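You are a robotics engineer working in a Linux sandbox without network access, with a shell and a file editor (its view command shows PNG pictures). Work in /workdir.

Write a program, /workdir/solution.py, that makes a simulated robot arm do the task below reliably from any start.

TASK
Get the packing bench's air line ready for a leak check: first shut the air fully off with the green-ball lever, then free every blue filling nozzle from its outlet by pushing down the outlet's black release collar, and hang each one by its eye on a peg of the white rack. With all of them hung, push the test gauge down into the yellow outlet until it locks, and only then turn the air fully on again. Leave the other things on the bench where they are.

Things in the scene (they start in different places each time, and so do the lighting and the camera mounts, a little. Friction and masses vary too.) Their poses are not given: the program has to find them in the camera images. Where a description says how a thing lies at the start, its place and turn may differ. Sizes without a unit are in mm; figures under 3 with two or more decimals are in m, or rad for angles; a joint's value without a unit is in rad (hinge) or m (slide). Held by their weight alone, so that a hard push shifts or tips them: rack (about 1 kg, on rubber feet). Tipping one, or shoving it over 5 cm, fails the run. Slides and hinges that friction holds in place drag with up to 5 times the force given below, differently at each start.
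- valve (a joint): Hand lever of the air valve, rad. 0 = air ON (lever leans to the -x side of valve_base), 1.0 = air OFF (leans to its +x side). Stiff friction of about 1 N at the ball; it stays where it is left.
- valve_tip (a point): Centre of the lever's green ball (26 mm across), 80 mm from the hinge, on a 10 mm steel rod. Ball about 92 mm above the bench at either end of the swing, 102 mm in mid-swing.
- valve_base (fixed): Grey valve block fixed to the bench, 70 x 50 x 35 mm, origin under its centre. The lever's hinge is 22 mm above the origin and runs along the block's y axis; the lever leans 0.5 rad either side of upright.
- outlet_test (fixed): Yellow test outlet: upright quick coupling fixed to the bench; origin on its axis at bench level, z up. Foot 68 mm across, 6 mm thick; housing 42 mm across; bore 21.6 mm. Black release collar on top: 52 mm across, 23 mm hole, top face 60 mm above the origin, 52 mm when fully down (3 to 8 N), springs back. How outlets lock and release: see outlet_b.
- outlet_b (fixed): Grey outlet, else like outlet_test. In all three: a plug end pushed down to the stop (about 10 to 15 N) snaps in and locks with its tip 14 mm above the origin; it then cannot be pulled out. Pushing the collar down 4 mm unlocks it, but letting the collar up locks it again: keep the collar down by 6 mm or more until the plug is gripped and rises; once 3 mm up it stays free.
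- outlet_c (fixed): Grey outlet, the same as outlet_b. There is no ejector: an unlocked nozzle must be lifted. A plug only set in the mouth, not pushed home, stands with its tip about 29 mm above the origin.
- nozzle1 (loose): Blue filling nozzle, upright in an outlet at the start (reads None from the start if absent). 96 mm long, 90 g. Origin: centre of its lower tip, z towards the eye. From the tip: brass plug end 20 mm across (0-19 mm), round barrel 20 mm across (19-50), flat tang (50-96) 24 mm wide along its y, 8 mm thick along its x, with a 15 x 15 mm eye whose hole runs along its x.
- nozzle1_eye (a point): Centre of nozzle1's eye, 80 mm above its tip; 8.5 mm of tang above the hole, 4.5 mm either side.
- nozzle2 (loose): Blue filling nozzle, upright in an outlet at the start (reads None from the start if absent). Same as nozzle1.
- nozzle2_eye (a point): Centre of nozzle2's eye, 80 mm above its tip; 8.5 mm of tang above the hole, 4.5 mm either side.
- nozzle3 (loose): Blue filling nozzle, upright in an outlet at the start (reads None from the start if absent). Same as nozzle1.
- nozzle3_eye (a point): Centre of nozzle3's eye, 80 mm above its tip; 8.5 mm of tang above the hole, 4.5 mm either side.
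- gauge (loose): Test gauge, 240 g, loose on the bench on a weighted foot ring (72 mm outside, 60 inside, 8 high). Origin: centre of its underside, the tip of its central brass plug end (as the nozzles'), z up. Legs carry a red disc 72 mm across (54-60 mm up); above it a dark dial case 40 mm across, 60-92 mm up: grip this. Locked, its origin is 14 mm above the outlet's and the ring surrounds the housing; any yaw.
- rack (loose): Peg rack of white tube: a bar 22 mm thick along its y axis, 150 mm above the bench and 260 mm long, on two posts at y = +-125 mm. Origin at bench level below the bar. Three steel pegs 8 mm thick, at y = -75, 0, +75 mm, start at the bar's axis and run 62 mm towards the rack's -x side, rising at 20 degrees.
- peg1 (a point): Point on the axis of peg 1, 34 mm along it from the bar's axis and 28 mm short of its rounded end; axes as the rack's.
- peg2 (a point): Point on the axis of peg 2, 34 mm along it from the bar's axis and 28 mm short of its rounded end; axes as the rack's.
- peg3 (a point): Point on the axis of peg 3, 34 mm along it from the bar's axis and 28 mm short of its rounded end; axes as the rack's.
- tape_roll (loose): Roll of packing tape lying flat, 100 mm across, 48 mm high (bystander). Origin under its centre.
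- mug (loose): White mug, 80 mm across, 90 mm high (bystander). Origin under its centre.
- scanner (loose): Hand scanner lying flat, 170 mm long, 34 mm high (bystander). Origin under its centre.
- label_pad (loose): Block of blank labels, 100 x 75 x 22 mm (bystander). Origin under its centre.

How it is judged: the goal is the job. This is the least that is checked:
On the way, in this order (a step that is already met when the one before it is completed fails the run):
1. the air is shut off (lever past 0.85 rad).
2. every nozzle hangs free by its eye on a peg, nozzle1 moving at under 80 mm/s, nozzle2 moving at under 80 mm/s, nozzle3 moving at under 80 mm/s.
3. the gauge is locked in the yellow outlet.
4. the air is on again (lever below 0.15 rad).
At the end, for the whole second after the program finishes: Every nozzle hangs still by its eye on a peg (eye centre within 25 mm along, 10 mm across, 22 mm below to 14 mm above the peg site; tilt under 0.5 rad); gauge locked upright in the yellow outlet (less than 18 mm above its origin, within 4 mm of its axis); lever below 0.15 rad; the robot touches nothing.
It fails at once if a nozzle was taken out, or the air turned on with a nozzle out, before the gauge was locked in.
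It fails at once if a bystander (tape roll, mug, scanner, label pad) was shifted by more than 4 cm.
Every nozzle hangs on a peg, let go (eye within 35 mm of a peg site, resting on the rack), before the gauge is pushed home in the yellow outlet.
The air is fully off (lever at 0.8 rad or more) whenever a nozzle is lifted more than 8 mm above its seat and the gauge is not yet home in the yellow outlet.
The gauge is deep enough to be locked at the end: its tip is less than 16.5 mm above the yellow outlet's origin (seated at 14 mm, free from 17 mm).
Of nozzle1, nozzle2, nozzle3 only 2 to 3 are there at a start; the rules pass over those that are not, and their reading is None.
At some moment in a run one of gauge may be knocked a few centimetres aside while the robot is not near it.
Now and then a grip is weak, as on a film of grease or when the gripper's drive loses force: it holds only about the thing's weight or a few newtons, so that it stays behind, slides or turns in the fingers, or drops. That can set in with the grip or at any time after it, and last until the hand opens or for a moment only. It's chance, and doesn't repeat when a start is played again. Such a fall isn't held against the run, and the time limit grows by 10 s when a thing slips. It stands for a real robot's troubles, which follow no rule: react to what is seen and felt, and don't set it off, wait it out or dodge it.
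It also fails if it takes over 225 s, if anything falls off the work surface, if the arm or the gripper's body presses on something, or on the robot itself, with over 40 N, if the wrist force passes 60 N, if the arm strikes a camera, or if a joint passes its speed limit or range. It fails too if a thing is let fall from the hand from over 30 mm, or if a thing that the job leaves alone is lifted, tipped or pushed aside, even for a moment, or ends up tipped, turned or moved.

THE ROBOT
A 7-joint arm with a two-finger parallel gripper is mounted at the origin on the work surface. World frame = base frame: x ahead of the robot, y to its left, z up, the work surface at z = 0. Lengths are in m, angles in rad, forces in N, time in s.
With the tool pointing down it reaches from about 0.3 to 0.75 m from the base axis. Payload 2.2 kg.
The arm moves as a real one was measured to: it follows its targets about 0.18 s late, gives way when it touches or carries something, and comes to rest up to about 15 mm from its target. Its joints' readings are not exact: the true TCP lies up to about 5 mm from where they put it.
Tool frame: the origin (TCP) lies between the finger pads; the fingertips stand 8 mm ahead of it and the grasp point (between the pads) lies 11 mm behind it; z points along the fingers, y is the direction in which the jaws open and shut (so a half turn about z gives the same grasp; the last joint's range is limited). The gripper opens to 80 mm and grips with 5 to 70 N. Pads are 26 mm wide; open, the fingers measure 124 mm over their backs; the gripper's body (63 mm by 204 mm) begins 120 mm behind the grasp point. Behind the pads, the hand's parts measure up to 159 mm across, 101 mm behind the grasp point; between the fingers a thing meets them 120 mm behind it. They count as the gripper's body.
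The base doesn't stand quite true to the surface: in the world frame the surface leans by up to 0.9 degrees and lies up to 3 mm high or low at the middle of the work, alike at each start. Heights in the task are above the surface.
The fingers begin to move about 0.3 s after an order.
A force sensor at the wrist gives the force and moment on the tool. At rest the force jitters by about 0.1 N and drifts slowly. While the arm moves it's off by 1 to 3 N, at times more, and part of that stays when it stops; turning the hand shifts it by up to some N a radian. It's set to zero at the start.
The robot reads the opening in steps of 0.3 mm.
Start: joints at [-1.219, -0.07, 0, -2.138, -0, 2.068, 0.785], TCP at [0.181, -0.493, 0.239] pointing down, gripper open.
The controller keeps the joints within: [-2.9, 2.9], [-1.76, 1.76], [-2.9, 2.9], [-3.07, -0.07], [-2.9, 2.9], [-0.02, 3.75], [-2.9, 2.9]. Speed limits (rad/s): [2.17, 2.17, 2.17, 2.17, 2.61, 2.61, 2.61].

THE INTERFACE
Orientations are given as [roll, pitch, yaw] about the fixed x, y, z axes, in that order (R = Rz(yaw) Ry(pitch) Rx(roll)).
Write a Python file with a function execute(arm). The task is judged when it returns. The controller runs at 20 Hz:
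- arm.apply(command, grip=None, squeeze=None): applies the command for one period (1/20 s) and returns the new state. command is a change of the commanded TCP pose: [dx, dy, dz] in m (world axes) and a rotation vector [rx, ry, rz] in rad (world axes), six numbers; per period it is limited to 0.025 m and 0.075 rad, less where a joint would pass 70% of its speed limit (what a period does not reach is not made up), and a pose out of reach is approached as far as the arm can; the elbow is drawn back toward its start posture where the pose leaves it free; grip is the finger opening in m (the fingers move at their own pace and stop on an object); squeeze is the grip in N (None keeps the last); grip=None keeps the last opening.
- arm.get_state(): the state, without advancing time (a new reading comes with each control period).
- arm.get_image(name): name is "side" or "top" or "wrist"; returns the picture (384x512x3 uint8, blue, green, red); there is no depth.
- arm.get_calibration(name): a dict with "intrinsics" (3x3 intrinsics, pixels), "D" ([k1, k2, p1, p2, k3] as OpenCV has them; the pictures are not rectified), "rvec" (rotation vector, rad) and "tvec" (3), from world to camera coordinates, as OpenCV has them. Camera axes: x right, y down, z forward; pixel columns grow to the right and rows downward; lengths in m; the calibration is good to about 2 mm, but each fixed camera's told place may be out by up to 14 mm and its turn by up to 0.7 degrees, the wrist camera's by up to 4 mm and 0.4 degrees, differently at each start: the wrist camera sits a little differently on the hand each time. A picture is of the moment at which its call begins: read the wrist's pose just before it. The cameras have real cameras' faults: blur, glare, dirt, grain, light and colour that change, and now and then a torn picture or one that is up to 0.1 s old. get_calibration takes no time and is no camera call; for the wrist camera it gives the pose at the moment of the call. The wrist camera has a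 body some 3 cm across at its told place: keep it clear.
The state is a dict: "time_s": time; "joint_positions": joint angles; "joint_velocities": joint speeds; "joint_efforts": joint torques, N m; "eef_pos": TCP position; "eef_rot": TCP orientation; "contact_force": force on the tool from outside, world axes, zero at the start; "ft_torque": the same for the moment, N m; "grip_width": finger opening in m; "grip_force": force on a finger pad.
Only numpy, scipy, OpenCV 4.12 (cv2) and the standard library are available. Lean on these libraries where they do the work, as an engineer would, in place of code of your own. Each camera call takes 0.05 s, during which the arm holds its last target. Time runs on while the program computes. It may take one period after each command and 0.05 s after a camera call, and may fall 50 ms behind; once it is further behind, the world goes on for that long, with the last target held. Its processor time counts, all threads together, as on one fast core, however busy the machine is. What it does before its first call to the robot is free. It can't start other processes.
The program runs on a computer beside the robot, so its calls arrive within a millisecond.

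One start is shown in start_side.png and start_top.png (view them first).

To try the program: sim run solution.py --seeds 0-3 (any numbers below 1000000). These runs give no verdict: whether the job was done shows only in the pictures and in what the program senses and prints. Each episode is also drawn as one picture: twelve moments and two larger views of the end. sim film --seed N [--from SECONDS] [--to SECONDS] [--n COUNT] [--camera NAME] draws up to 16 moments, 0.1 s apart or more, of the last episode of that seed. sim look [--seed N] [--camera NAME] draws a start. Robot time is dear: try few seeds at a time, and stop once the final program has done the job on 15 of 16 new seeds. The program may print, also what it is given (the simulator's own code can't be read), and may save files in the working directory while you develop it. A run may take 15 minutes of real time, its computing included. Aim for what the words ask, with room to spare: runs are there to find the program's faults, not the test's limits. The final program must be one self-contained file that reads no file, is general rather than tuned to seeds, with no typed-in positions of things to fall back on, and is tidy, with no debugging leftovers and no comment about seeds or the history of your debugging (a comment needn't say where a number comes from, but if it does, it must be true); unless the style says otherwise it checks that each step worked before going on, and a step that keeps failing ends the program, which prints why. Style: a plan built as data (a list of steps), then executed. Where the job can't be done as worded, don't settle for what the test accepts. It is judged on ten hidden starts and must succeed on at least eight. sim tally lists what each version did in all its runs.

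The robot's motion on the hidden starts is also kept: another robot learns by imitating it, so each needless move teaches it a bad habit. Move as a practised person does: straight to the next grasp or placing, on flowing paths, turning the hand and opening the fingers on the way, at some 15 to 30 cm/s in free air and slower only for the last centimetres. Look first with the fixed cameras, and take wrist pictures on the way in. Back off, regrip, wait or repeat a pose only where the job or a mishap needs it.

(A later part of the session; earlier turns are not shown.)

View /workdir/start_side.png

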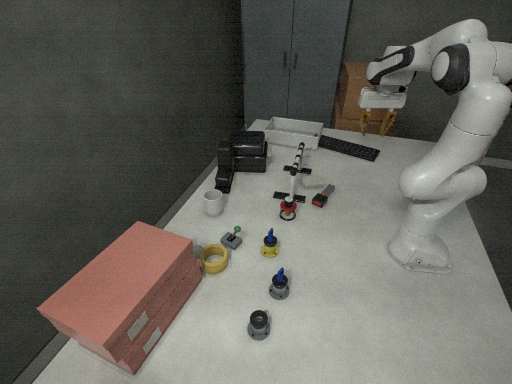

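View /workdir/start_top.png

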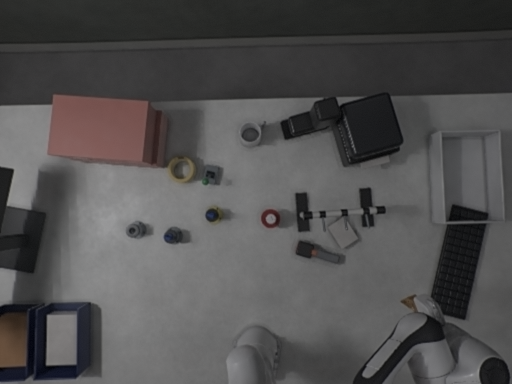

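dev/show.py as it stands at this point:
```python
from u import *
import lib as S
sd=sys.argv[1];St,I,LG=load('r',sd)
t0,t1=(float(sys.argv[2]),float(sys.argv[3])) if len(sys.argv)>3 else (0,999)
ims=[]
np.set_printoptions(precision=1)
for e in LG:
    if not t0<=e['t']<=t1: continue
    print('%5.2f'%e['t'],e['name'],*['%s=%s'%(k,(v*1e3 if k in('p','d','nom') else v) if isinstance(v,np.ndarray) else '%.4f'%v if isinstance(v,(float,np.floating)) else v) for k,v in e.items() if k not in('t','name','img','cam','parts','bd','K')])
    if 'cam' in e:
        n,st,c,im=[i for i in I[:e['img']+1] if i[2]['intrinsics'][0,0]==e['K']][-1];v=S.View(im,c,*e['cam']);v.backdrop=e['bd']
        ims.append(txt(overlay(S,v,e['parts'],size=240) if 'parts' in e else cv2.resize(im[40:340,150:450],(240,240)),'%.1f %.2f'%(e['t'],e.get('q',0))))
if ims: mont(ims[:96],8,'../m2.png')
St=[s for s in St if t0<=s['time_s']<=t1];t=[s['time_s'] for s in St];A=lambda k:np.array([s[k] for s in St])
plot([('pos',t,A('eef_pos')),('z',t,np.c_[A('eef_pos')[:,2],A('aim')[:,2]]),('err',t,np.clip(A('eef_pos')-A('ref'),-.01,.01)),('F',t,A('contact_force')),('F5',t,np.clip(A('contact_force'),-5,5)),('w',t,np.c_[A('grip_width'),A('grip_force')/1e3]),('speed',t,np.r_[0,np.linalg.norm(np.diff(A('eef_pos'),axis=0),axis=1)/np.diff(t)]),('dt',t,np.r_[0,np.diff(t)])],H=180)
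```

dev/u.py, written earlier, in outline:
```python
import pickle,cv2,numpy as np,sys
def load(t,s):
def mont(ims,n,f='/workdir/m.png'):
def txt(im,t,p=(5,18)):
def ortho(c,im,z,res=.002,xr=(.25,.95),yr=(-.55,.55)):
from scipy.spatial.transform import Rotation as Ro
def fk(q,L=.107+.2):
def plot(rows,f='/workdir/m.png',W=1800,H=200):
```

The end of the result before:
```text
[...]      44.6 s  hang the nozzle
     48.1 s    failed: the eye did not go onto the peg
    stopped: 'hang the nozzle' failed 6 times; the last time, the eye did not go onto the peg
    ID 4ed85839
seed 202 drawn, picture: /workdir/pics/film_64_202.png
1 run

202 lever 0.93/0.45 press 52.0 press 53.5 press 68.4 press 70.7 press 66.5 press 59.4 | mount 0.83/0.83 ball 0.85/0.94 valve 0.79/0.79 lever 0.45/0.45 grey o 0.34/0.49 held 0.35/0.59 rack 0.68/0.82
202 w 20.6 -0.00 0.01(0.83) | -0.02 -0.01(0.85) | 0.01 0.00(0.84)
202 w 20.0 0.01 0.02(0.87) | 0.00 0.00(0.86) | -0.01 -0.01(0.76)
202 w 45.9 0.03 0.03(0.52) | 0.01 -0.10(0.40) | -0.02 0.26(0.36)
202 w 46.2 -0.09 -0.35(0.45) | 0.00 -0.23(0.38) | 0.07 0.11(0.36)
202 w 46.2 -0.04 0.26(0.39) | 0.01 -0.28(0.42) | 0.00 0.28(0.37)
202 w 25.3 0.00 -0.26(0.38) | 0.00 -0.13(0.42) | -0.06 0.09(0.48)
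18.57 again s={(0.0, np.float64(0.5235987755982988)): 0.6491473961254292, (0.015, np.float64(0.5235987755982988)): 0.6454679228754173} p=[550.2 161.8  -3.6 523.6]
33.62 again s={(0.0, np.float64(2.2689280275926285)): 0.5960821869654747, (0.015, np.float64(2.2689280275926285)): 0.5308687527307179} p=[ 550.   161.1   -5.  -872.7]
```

```bash
cd /workdir/dev; python3 show.py 202 18.4 40 | grep -v rack | cut -c1-130 | awk 'NR%2'
```

View /workdir/m2.png

View /workdir/m.png

```text
18.57 again s={(0.0, np.float64(0.5235987755982988)): 0.6491473961254292, (0.015, np.float64(0.5235987755982988)): 0.6454679228754
18.97 grey outlet p=[550.5 160.6  -6.6 519.2] q=0.6719 seen=True speed=0.0154
19.37 grey outlet p=[549.7 162.   -2.5 505.1] q=0.6678 seen=True speed=0.0702
21.67 held p=[  1.6  -0.1 -41.2   4.1 -16.8   5.9] q=0.6362 nom=[ -0.2  -0.  -34.    0.    0.    0. ]
22.37 held p=[  1.2  -0.9 -40.3   4.  -13.2   5.8] q=0.6047 nom=[  1.2   0.  -40.4   2.1 -14.1   5.2]
22.87 held p=[  1.8  -0.3 -41.4   3.6 -13.6   6.8] q=0.4937 nom=[  1.2   0.  -40.4   2.1 -14.1   5.2]
23.27 held p=[  1.8  -0.8 -41.5   5.7 -21.2   8.8] q=0.5694 nom=[  1.2   0.  -40.4   2.1 -14.1   5.2]
23.67 held p=[   7.1   -0.   -38.    -0.2 -303.6    9. ] q=0.5496 nom=[  1.2   0.  -40.4   2.1 -14.1   5.2]
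24.07 held p=[  2.7   1.  -42.7   1.9  -8.4   2.8] q=0.6150 nom=[   7.1   -0.1  -38.3   -0.1 -303.6    8.8]
25.77 held p=[   6.2    0.4  -42.8   -1.6 -276.7    2.1] q=0.4978 nom=[   6.7   -0.1  -42.7   -0.1 -284.3    1.6]
26.17 held p=[   6.2    0.3  -42.9   -1.2 -277.4    4.1] q=0.4941 nom=[   6.7   -0.1  -42.7   -0.1 -284.3    1.6]
33.62 again s={(0.0, np.float64(2.2689280275926285)): 0.5960821869654747, (0.015, np.float64(2.2689280275926285)): 0.5308687527307
34.02 grey outlet p=[ 556.1  165.9   -6.4 -911. ] q=0.3403 seen=False speed=0.0137
34.42 grey outlet p=[ 555.1  168.1   -5.7 -797.8] q=0.4209 seen=False speed=0.0189
34.82 grey outlet p=[ 550.   163.9   -6.  -907.9] q=0.4722 seen=True speed=0.0106
35.22 grey outlet p=[ 550.4  163.9   -7.1 -969.6] q=0.5544 seen=True speed=0.0194
35.62 grey outlet p=[ 551.   164.7   -8.  -959.9] q=0.4870 seen=True speed=0.0306
36.02 grey outlet p=[ 551.6  165.7   -5.6 -964.2] q=0.4379 seen=False speed=0.1057
37.47 grey outlet p=[ 551.3  165.6   -4.8 -920.2] q=0.4855 seen=True speed=0.1970
37.87 grey outlet p=[ 550.6  164.7   -8.6 -727.3] q=0.4791 seen=True speed=0.1072
38.62 pressed z=0.0707 f=[-0.5 -0.  11.1]
39.77 grey outlet p=[ 552.2  163.3   -4.2 -817.5] q=0.4795 seen=True speed=0.1506
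```

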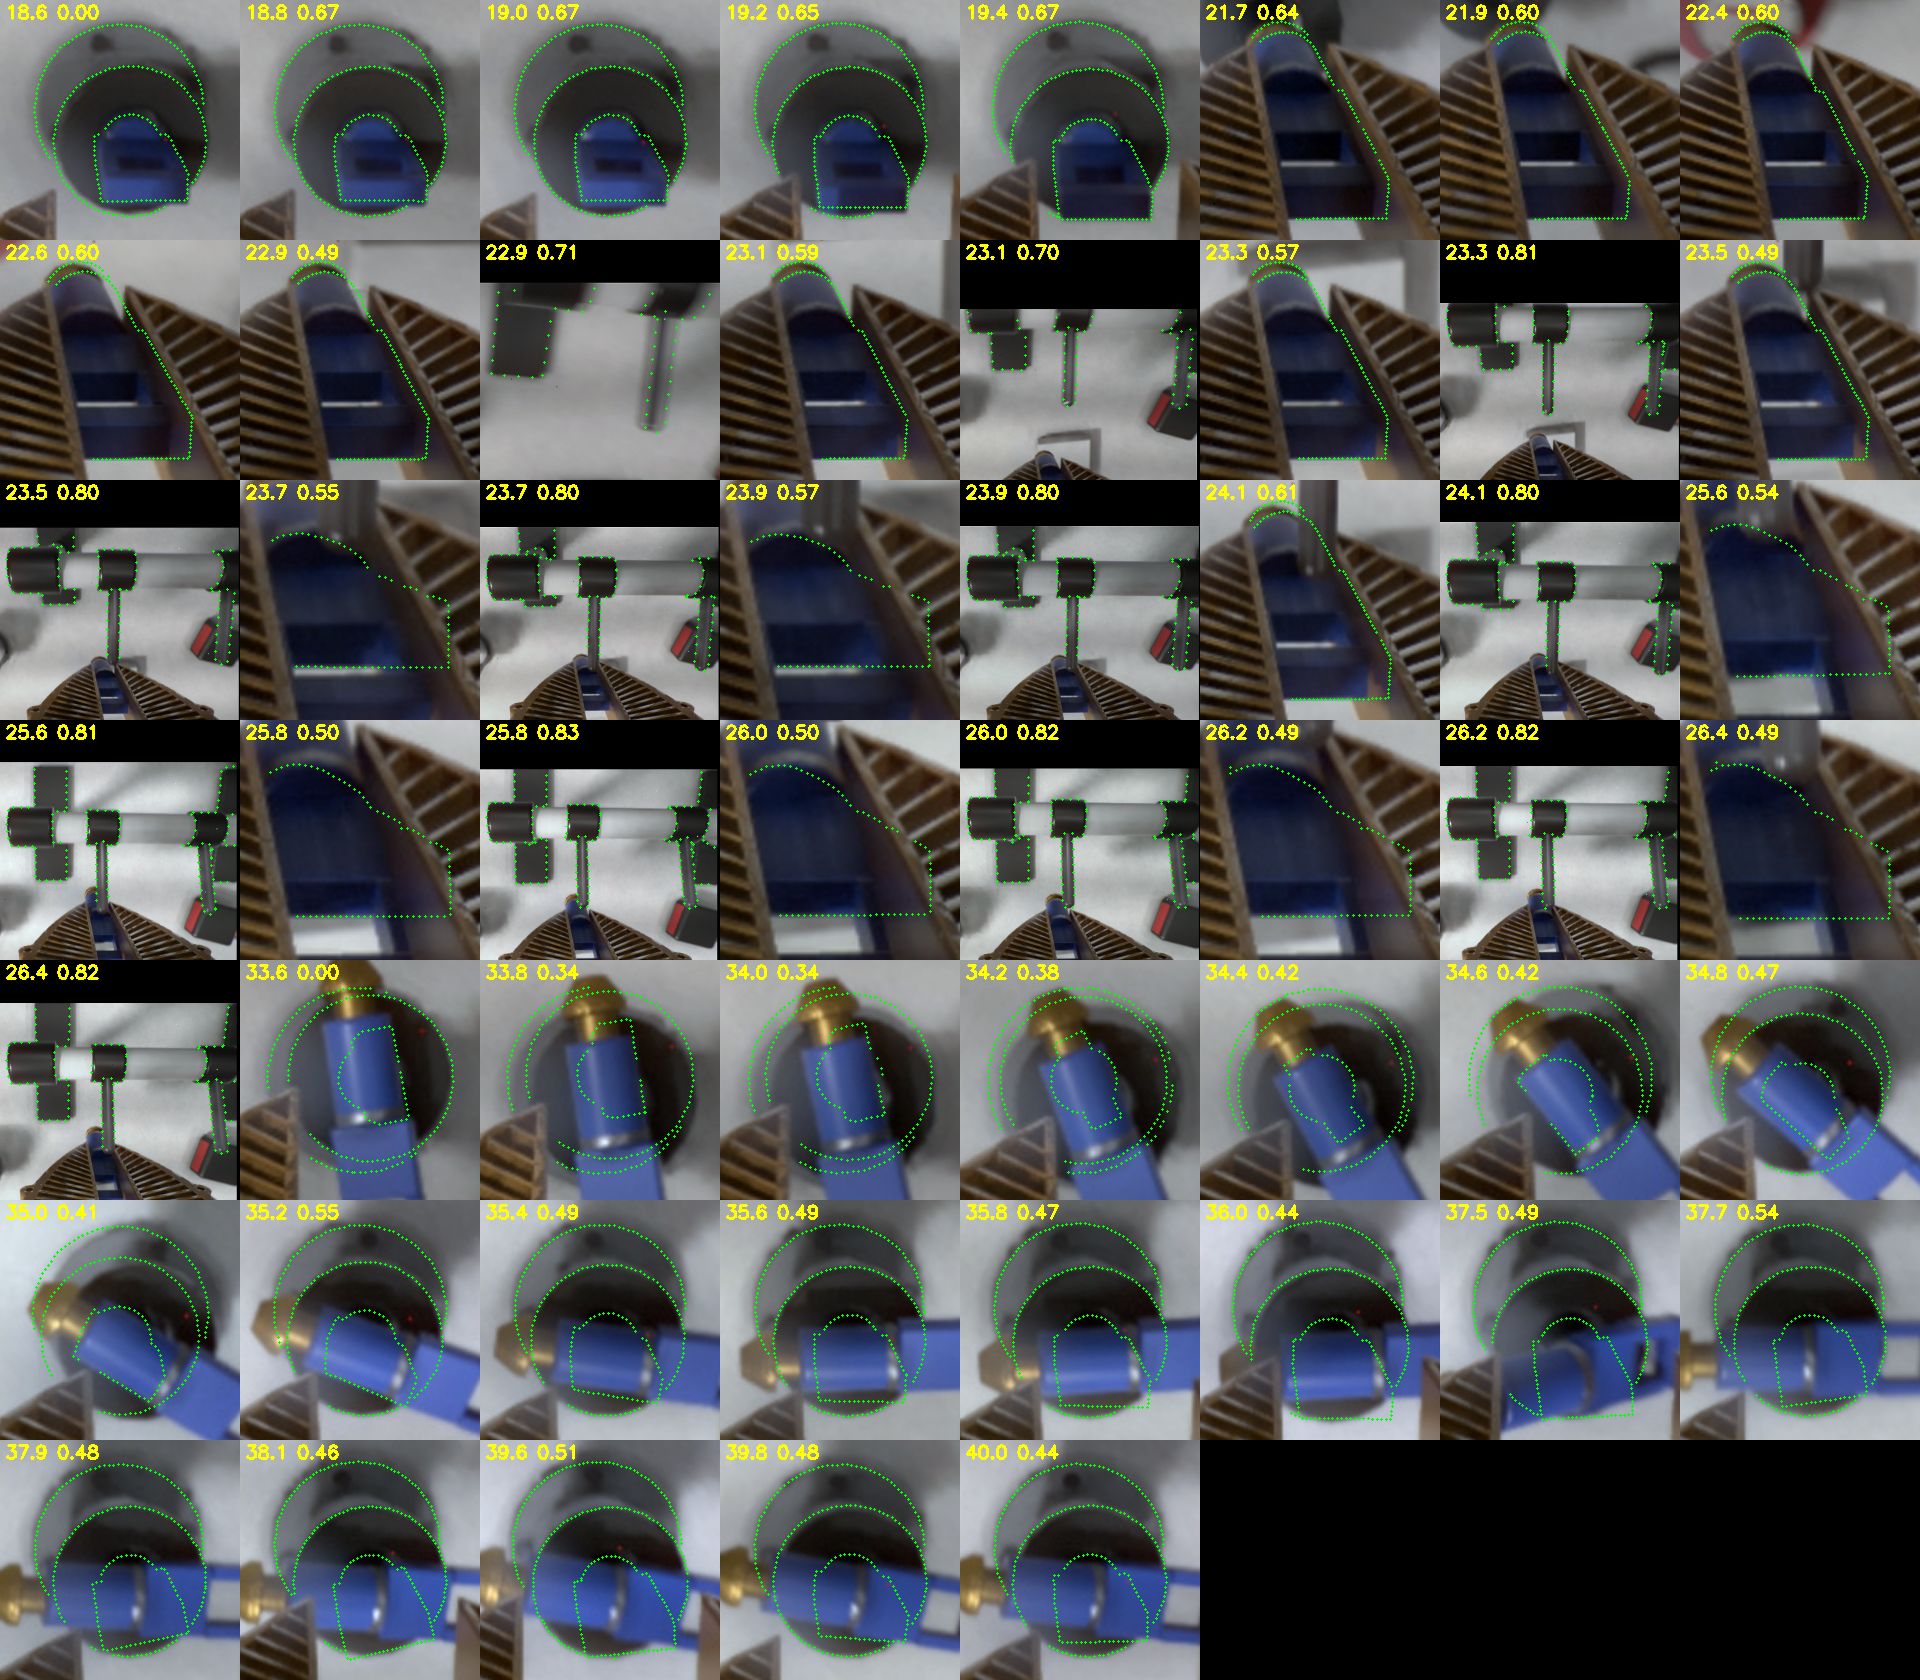

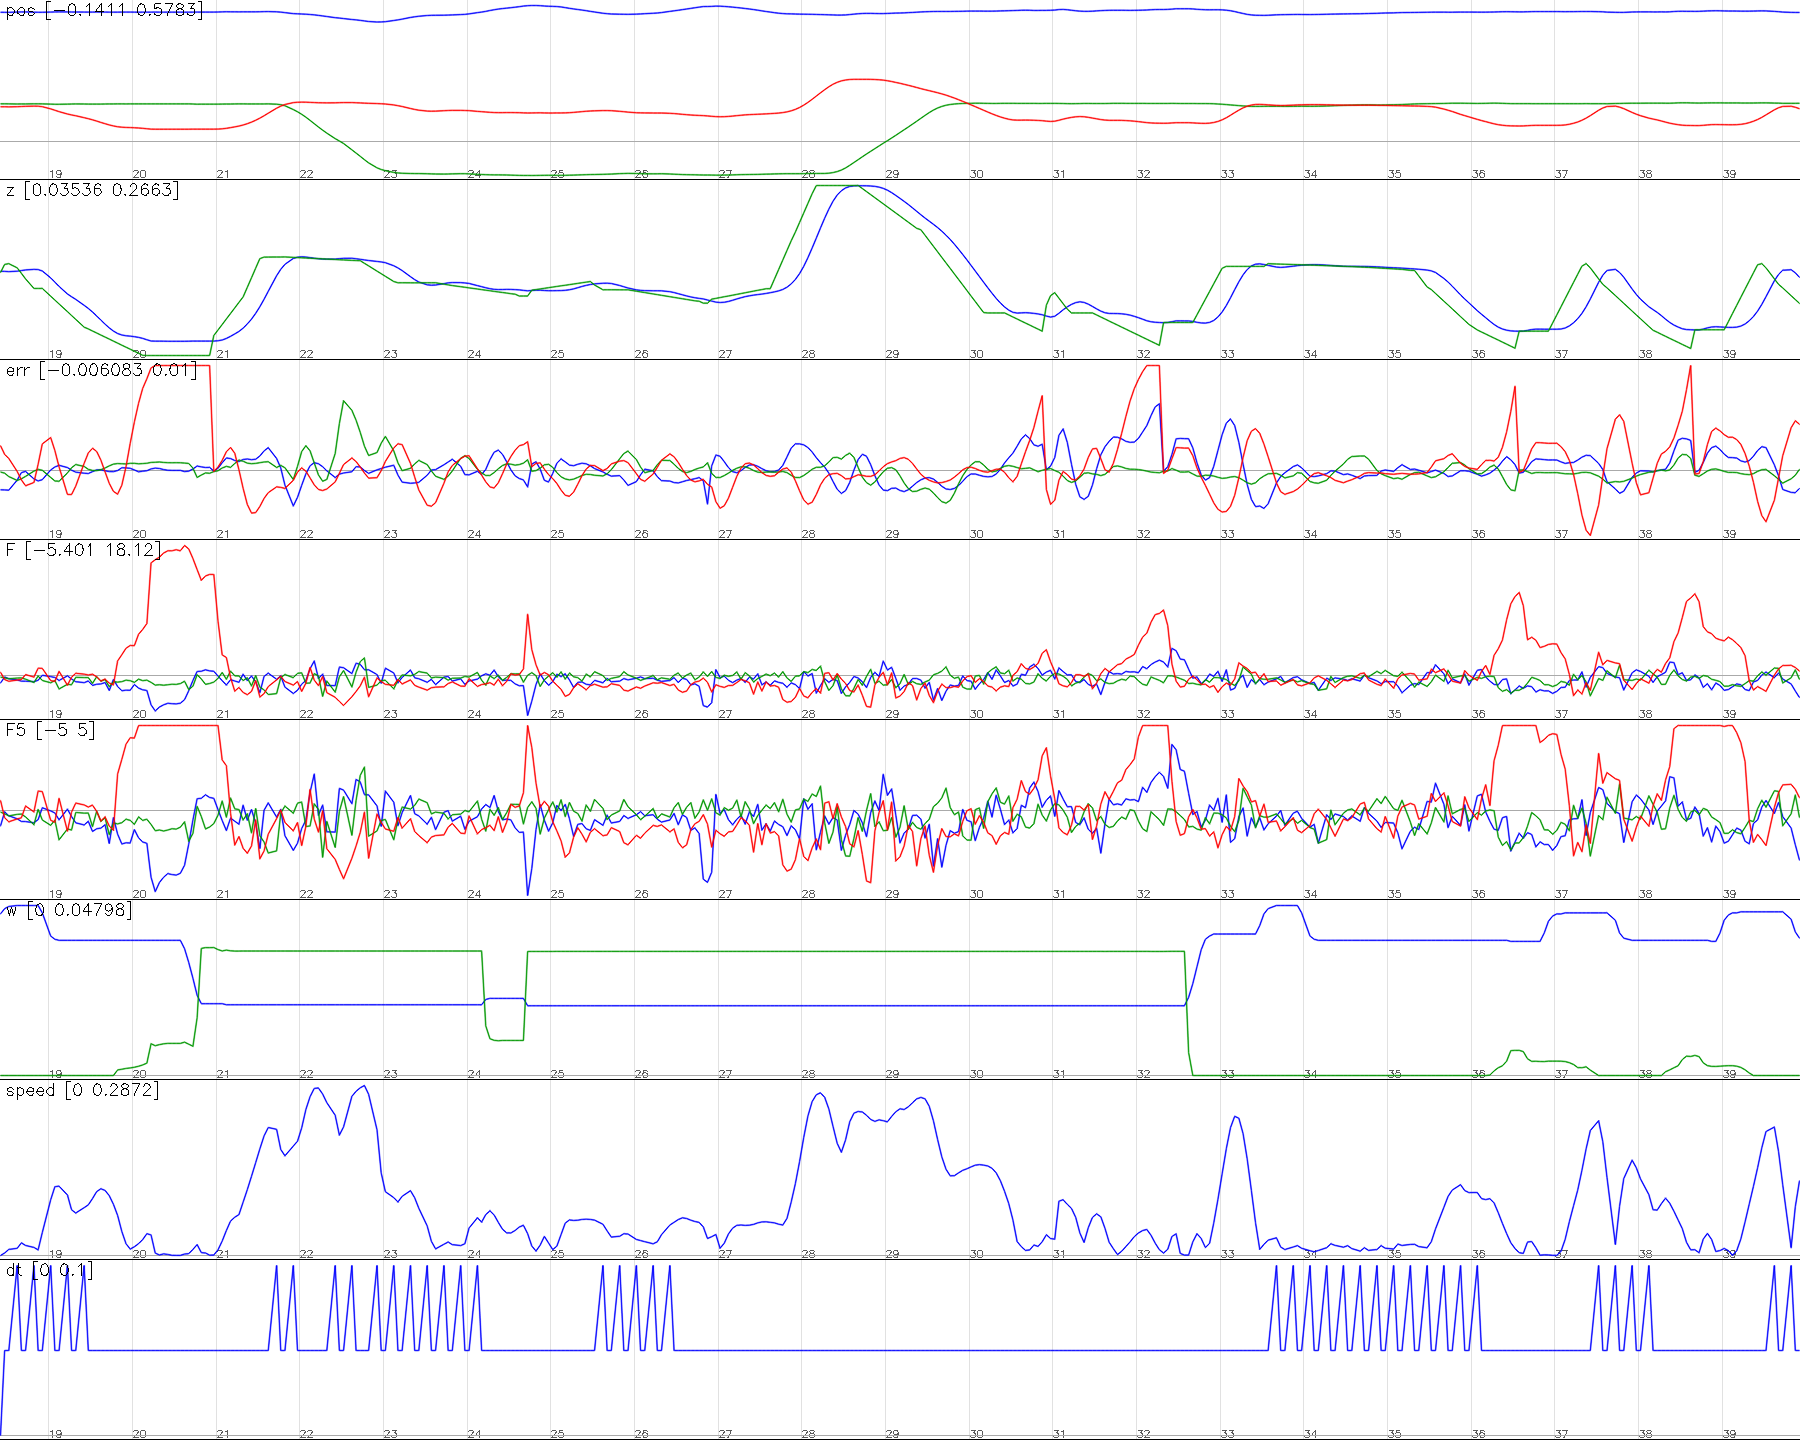

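```bash
cd /workdir/dev; cat > t_h5.py <<'E'
from u import *
import lib as S
from lib import *
np.set_printoptions(precision=1)
C=[]
for sd in (202,100,101,103,21,22,23,4,7,14,19):
    St,I,LG=load('r',sd);cur=None
    for e in LG:
        if e['name']=='pressed': cur=[];C.append((sd,cur))
        if e['name'] in('gauge','locate','hung','again','roll'): cur=None
        if e['name']=='held' and cur is not None and e['t']<(24.2 if sd==202 else 999):
            n,st,c,im=I[e['img']];v=View(im,c,*e['cam']);v.backdrop=e['bd'];cur.append((v,e['nom'],st))
C=[(s,c) for s,c in C if len(c)>6]
if __name__=='__main__':
  parts=placed(TANG+BARREL,-EZ*.08,np.eye(3));m=lambda p:placed(parts,p[:3],rot(p[3:])@hand_down(0));ims=[]
  for sd,c in C:
    R=[]
    for v,_,st in c[:11]:
        v=copy(v);v.blind=finger_shape(st['grip_width']);v.backdrop=[]
        p,q=fit(v,m,c[0][1],(0.0015,0.001,0.002,0.005,0.012,0.04),reaches=(7,4,2));R.append(np.r_[p*1e3,q*100])
        if len(R)==4: ims.append(txt(overlay(S,v,m(p),size=240),sd))
    R=np.array(R);print(sd,c[0][1][0].round(4),np.median(R,0),'z',R[:,2].min().round(1),R[:,2].max().round(1),'q',R[:,6].astype(int))
  mont(ims,8)
E
python3 t_h5.py
```

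View /workdir/m.png

```text
202 -0.0004 [ -1.3  -0.2 -33.   -0.  -16.2   1.9  92.5] z -33.2 -33.0 q [88 88 94 94 94 93 91 90]
202 -0.0002 [ -1.5  -0.8 -35.3   1.1   2.9  -0.5  90.4] z -35.5 -35.2 q [91 89 97 93 92 92 90 88 77 77 78]
100 0.0003 [ -0.4  -0.5 -36.8   0.6  21.3   7.5  60.6] z -37.0 -35.3 q [77 85 60 59 87 53 62 63 54 38 50]
100 0.0003 [ -0.5  -0.7 -35.2   1.6   5.9 -21.   80.4] z -35.3 -34.5 q [75 80 85 87 84 85 86 76 65 70 38]
100 -0.0001 [ -2.   -0.2 -36.   -0.    3.2  17.1  72.8] z -36.1 -35.9 q [55 72 85 85 84 83 83 71 64 69 36]
101 0.0002 [ -1.4  -0.2 -34.9  -0.2  -5.8  17.8  81. ] z -36.3 -34.7 q [86 90 88 81 65 85 84 76 70 68 69]
101 0.0002 [ -1.3  -0.4 -35.2  -0.3   0.9  26.7  81.1] z -36.0 -35.0 q [76 83 86 83 84 83 79 63 64 50]
103 0.0002 [ -0.8   0.2 -34.2  -0.8  -7.3  -0.5  79.9] z -34.6 -34.0 q [79 79 84 83 84 83 79 77 69 73 48]
103 -0.0001 [ -0.6  -0.1 -34.4   0.1  -0.6   5.1  77.7] z -34.8 -34.1 q [79 81 83 84 72 77 77 69 70 76 47]
21 0.0009 [  0.3   0.2 -36.5  -0.7  16.6   6.5  92.8] z -36.7 -36.3 q [83 83 93 93 94 94 94 92 86 87 91]
21 -0.0024 [ -1.1  -0.9 -33.1   1.8   4.7   2.2  90.2] z -33.4 -32.7 q [56 55 93 94 95 91 92 90 85 88 86]
22 0.0004 [ -0.7  -0.2 -35.4  -0.1   4.9   2.5  95.9] z -35.6 -35.3 q [93 92 97 97 97 96 95 96 82 79 86]
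22 -0.0 [ -1.6  -0.6 -36.2   0.6   9.1   2.2  92.1] z -36.4 -35.7 q [92 95 97 97 96 91 90 84 81 38]
22 0.0004 [ -1.5  -0.1 -36.6  -0.4   7.5  16.7  95.1] z -36.8 -36.5 q [83 94 96 96 95 95 95 95 86 79 85]
23 0.0004 [ -1.1  -0.3 -35.2  -0.1   0.1   4.7  91.1] z -35.6 -35.0 q [90 91 96 97 93 97 95 88 83 88 50]
23 0.0 [ -0.6  -0.3 -35.   -0.4   5.3  26.5  91.3] z -35.3 -35.0 q [88 91 95 96 95 97 95 87 82 86 52]
4 -0.0002 [ -1.   -0.2 -34.   -0.1  -5.9  17.2  83.6] z -34.8 -33.9 q [86 83 84 83 85 83 89 69 71 61 67]
4 -0.0001 [ -0.3  -0.3 -34.    0.   -0.    2.1  84.6] z -34.4 -33.8 q [79 83 88 83 85 87 82 84 86 86 70]
4 0.0001 [ -0.6  -0.  -34.5  -0.7  -1.4  10.2  86.6] z -34.7 -34.3 q [82 87 86 87 86 85 90 88 86 84 89]
7 -0.0001 [ -1.2  -0.4 -35.    0.2   0.2   5.4  94.4] z -35.1 -34.9 q [86 86 97 96 94 96 95 94 89 86 60]
7 0.0031 [  2.7   0.  -33.1  -0.8 -13.3  11.1  96.4] z -33.3 -32.9 q [92 82 94 95 96 92 96 96 97 97 97]
14 -0.0011 [ -1.3   0.  -33.7  -0.7  -1.9   5.5  96.1] z -34.0 -33.6 q [91 95 98 83 98 98 98 96 94 92 96]
14 -0.0015 [ -1.6  -0.5 -35.1   0.1  11.2  18.7  93.9] z -35.4 -35.0 q [87 89 96 94 92 94 95 95 89 87 93]
19 0.0002 [ -1.6   0.  -35.7  -0.   -0.3 -31.3  86.3] z -37.4 -35.5 q [85 87 94 93 86 86 88 91 80 48 72]
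19 -0.0002 [ -1.9  -0.  -35.8  -0.5   2.7   1.4  94.1] z -36.2 -35.6 q [91 86 97 97 95 95 93 94 92 94 78]
```

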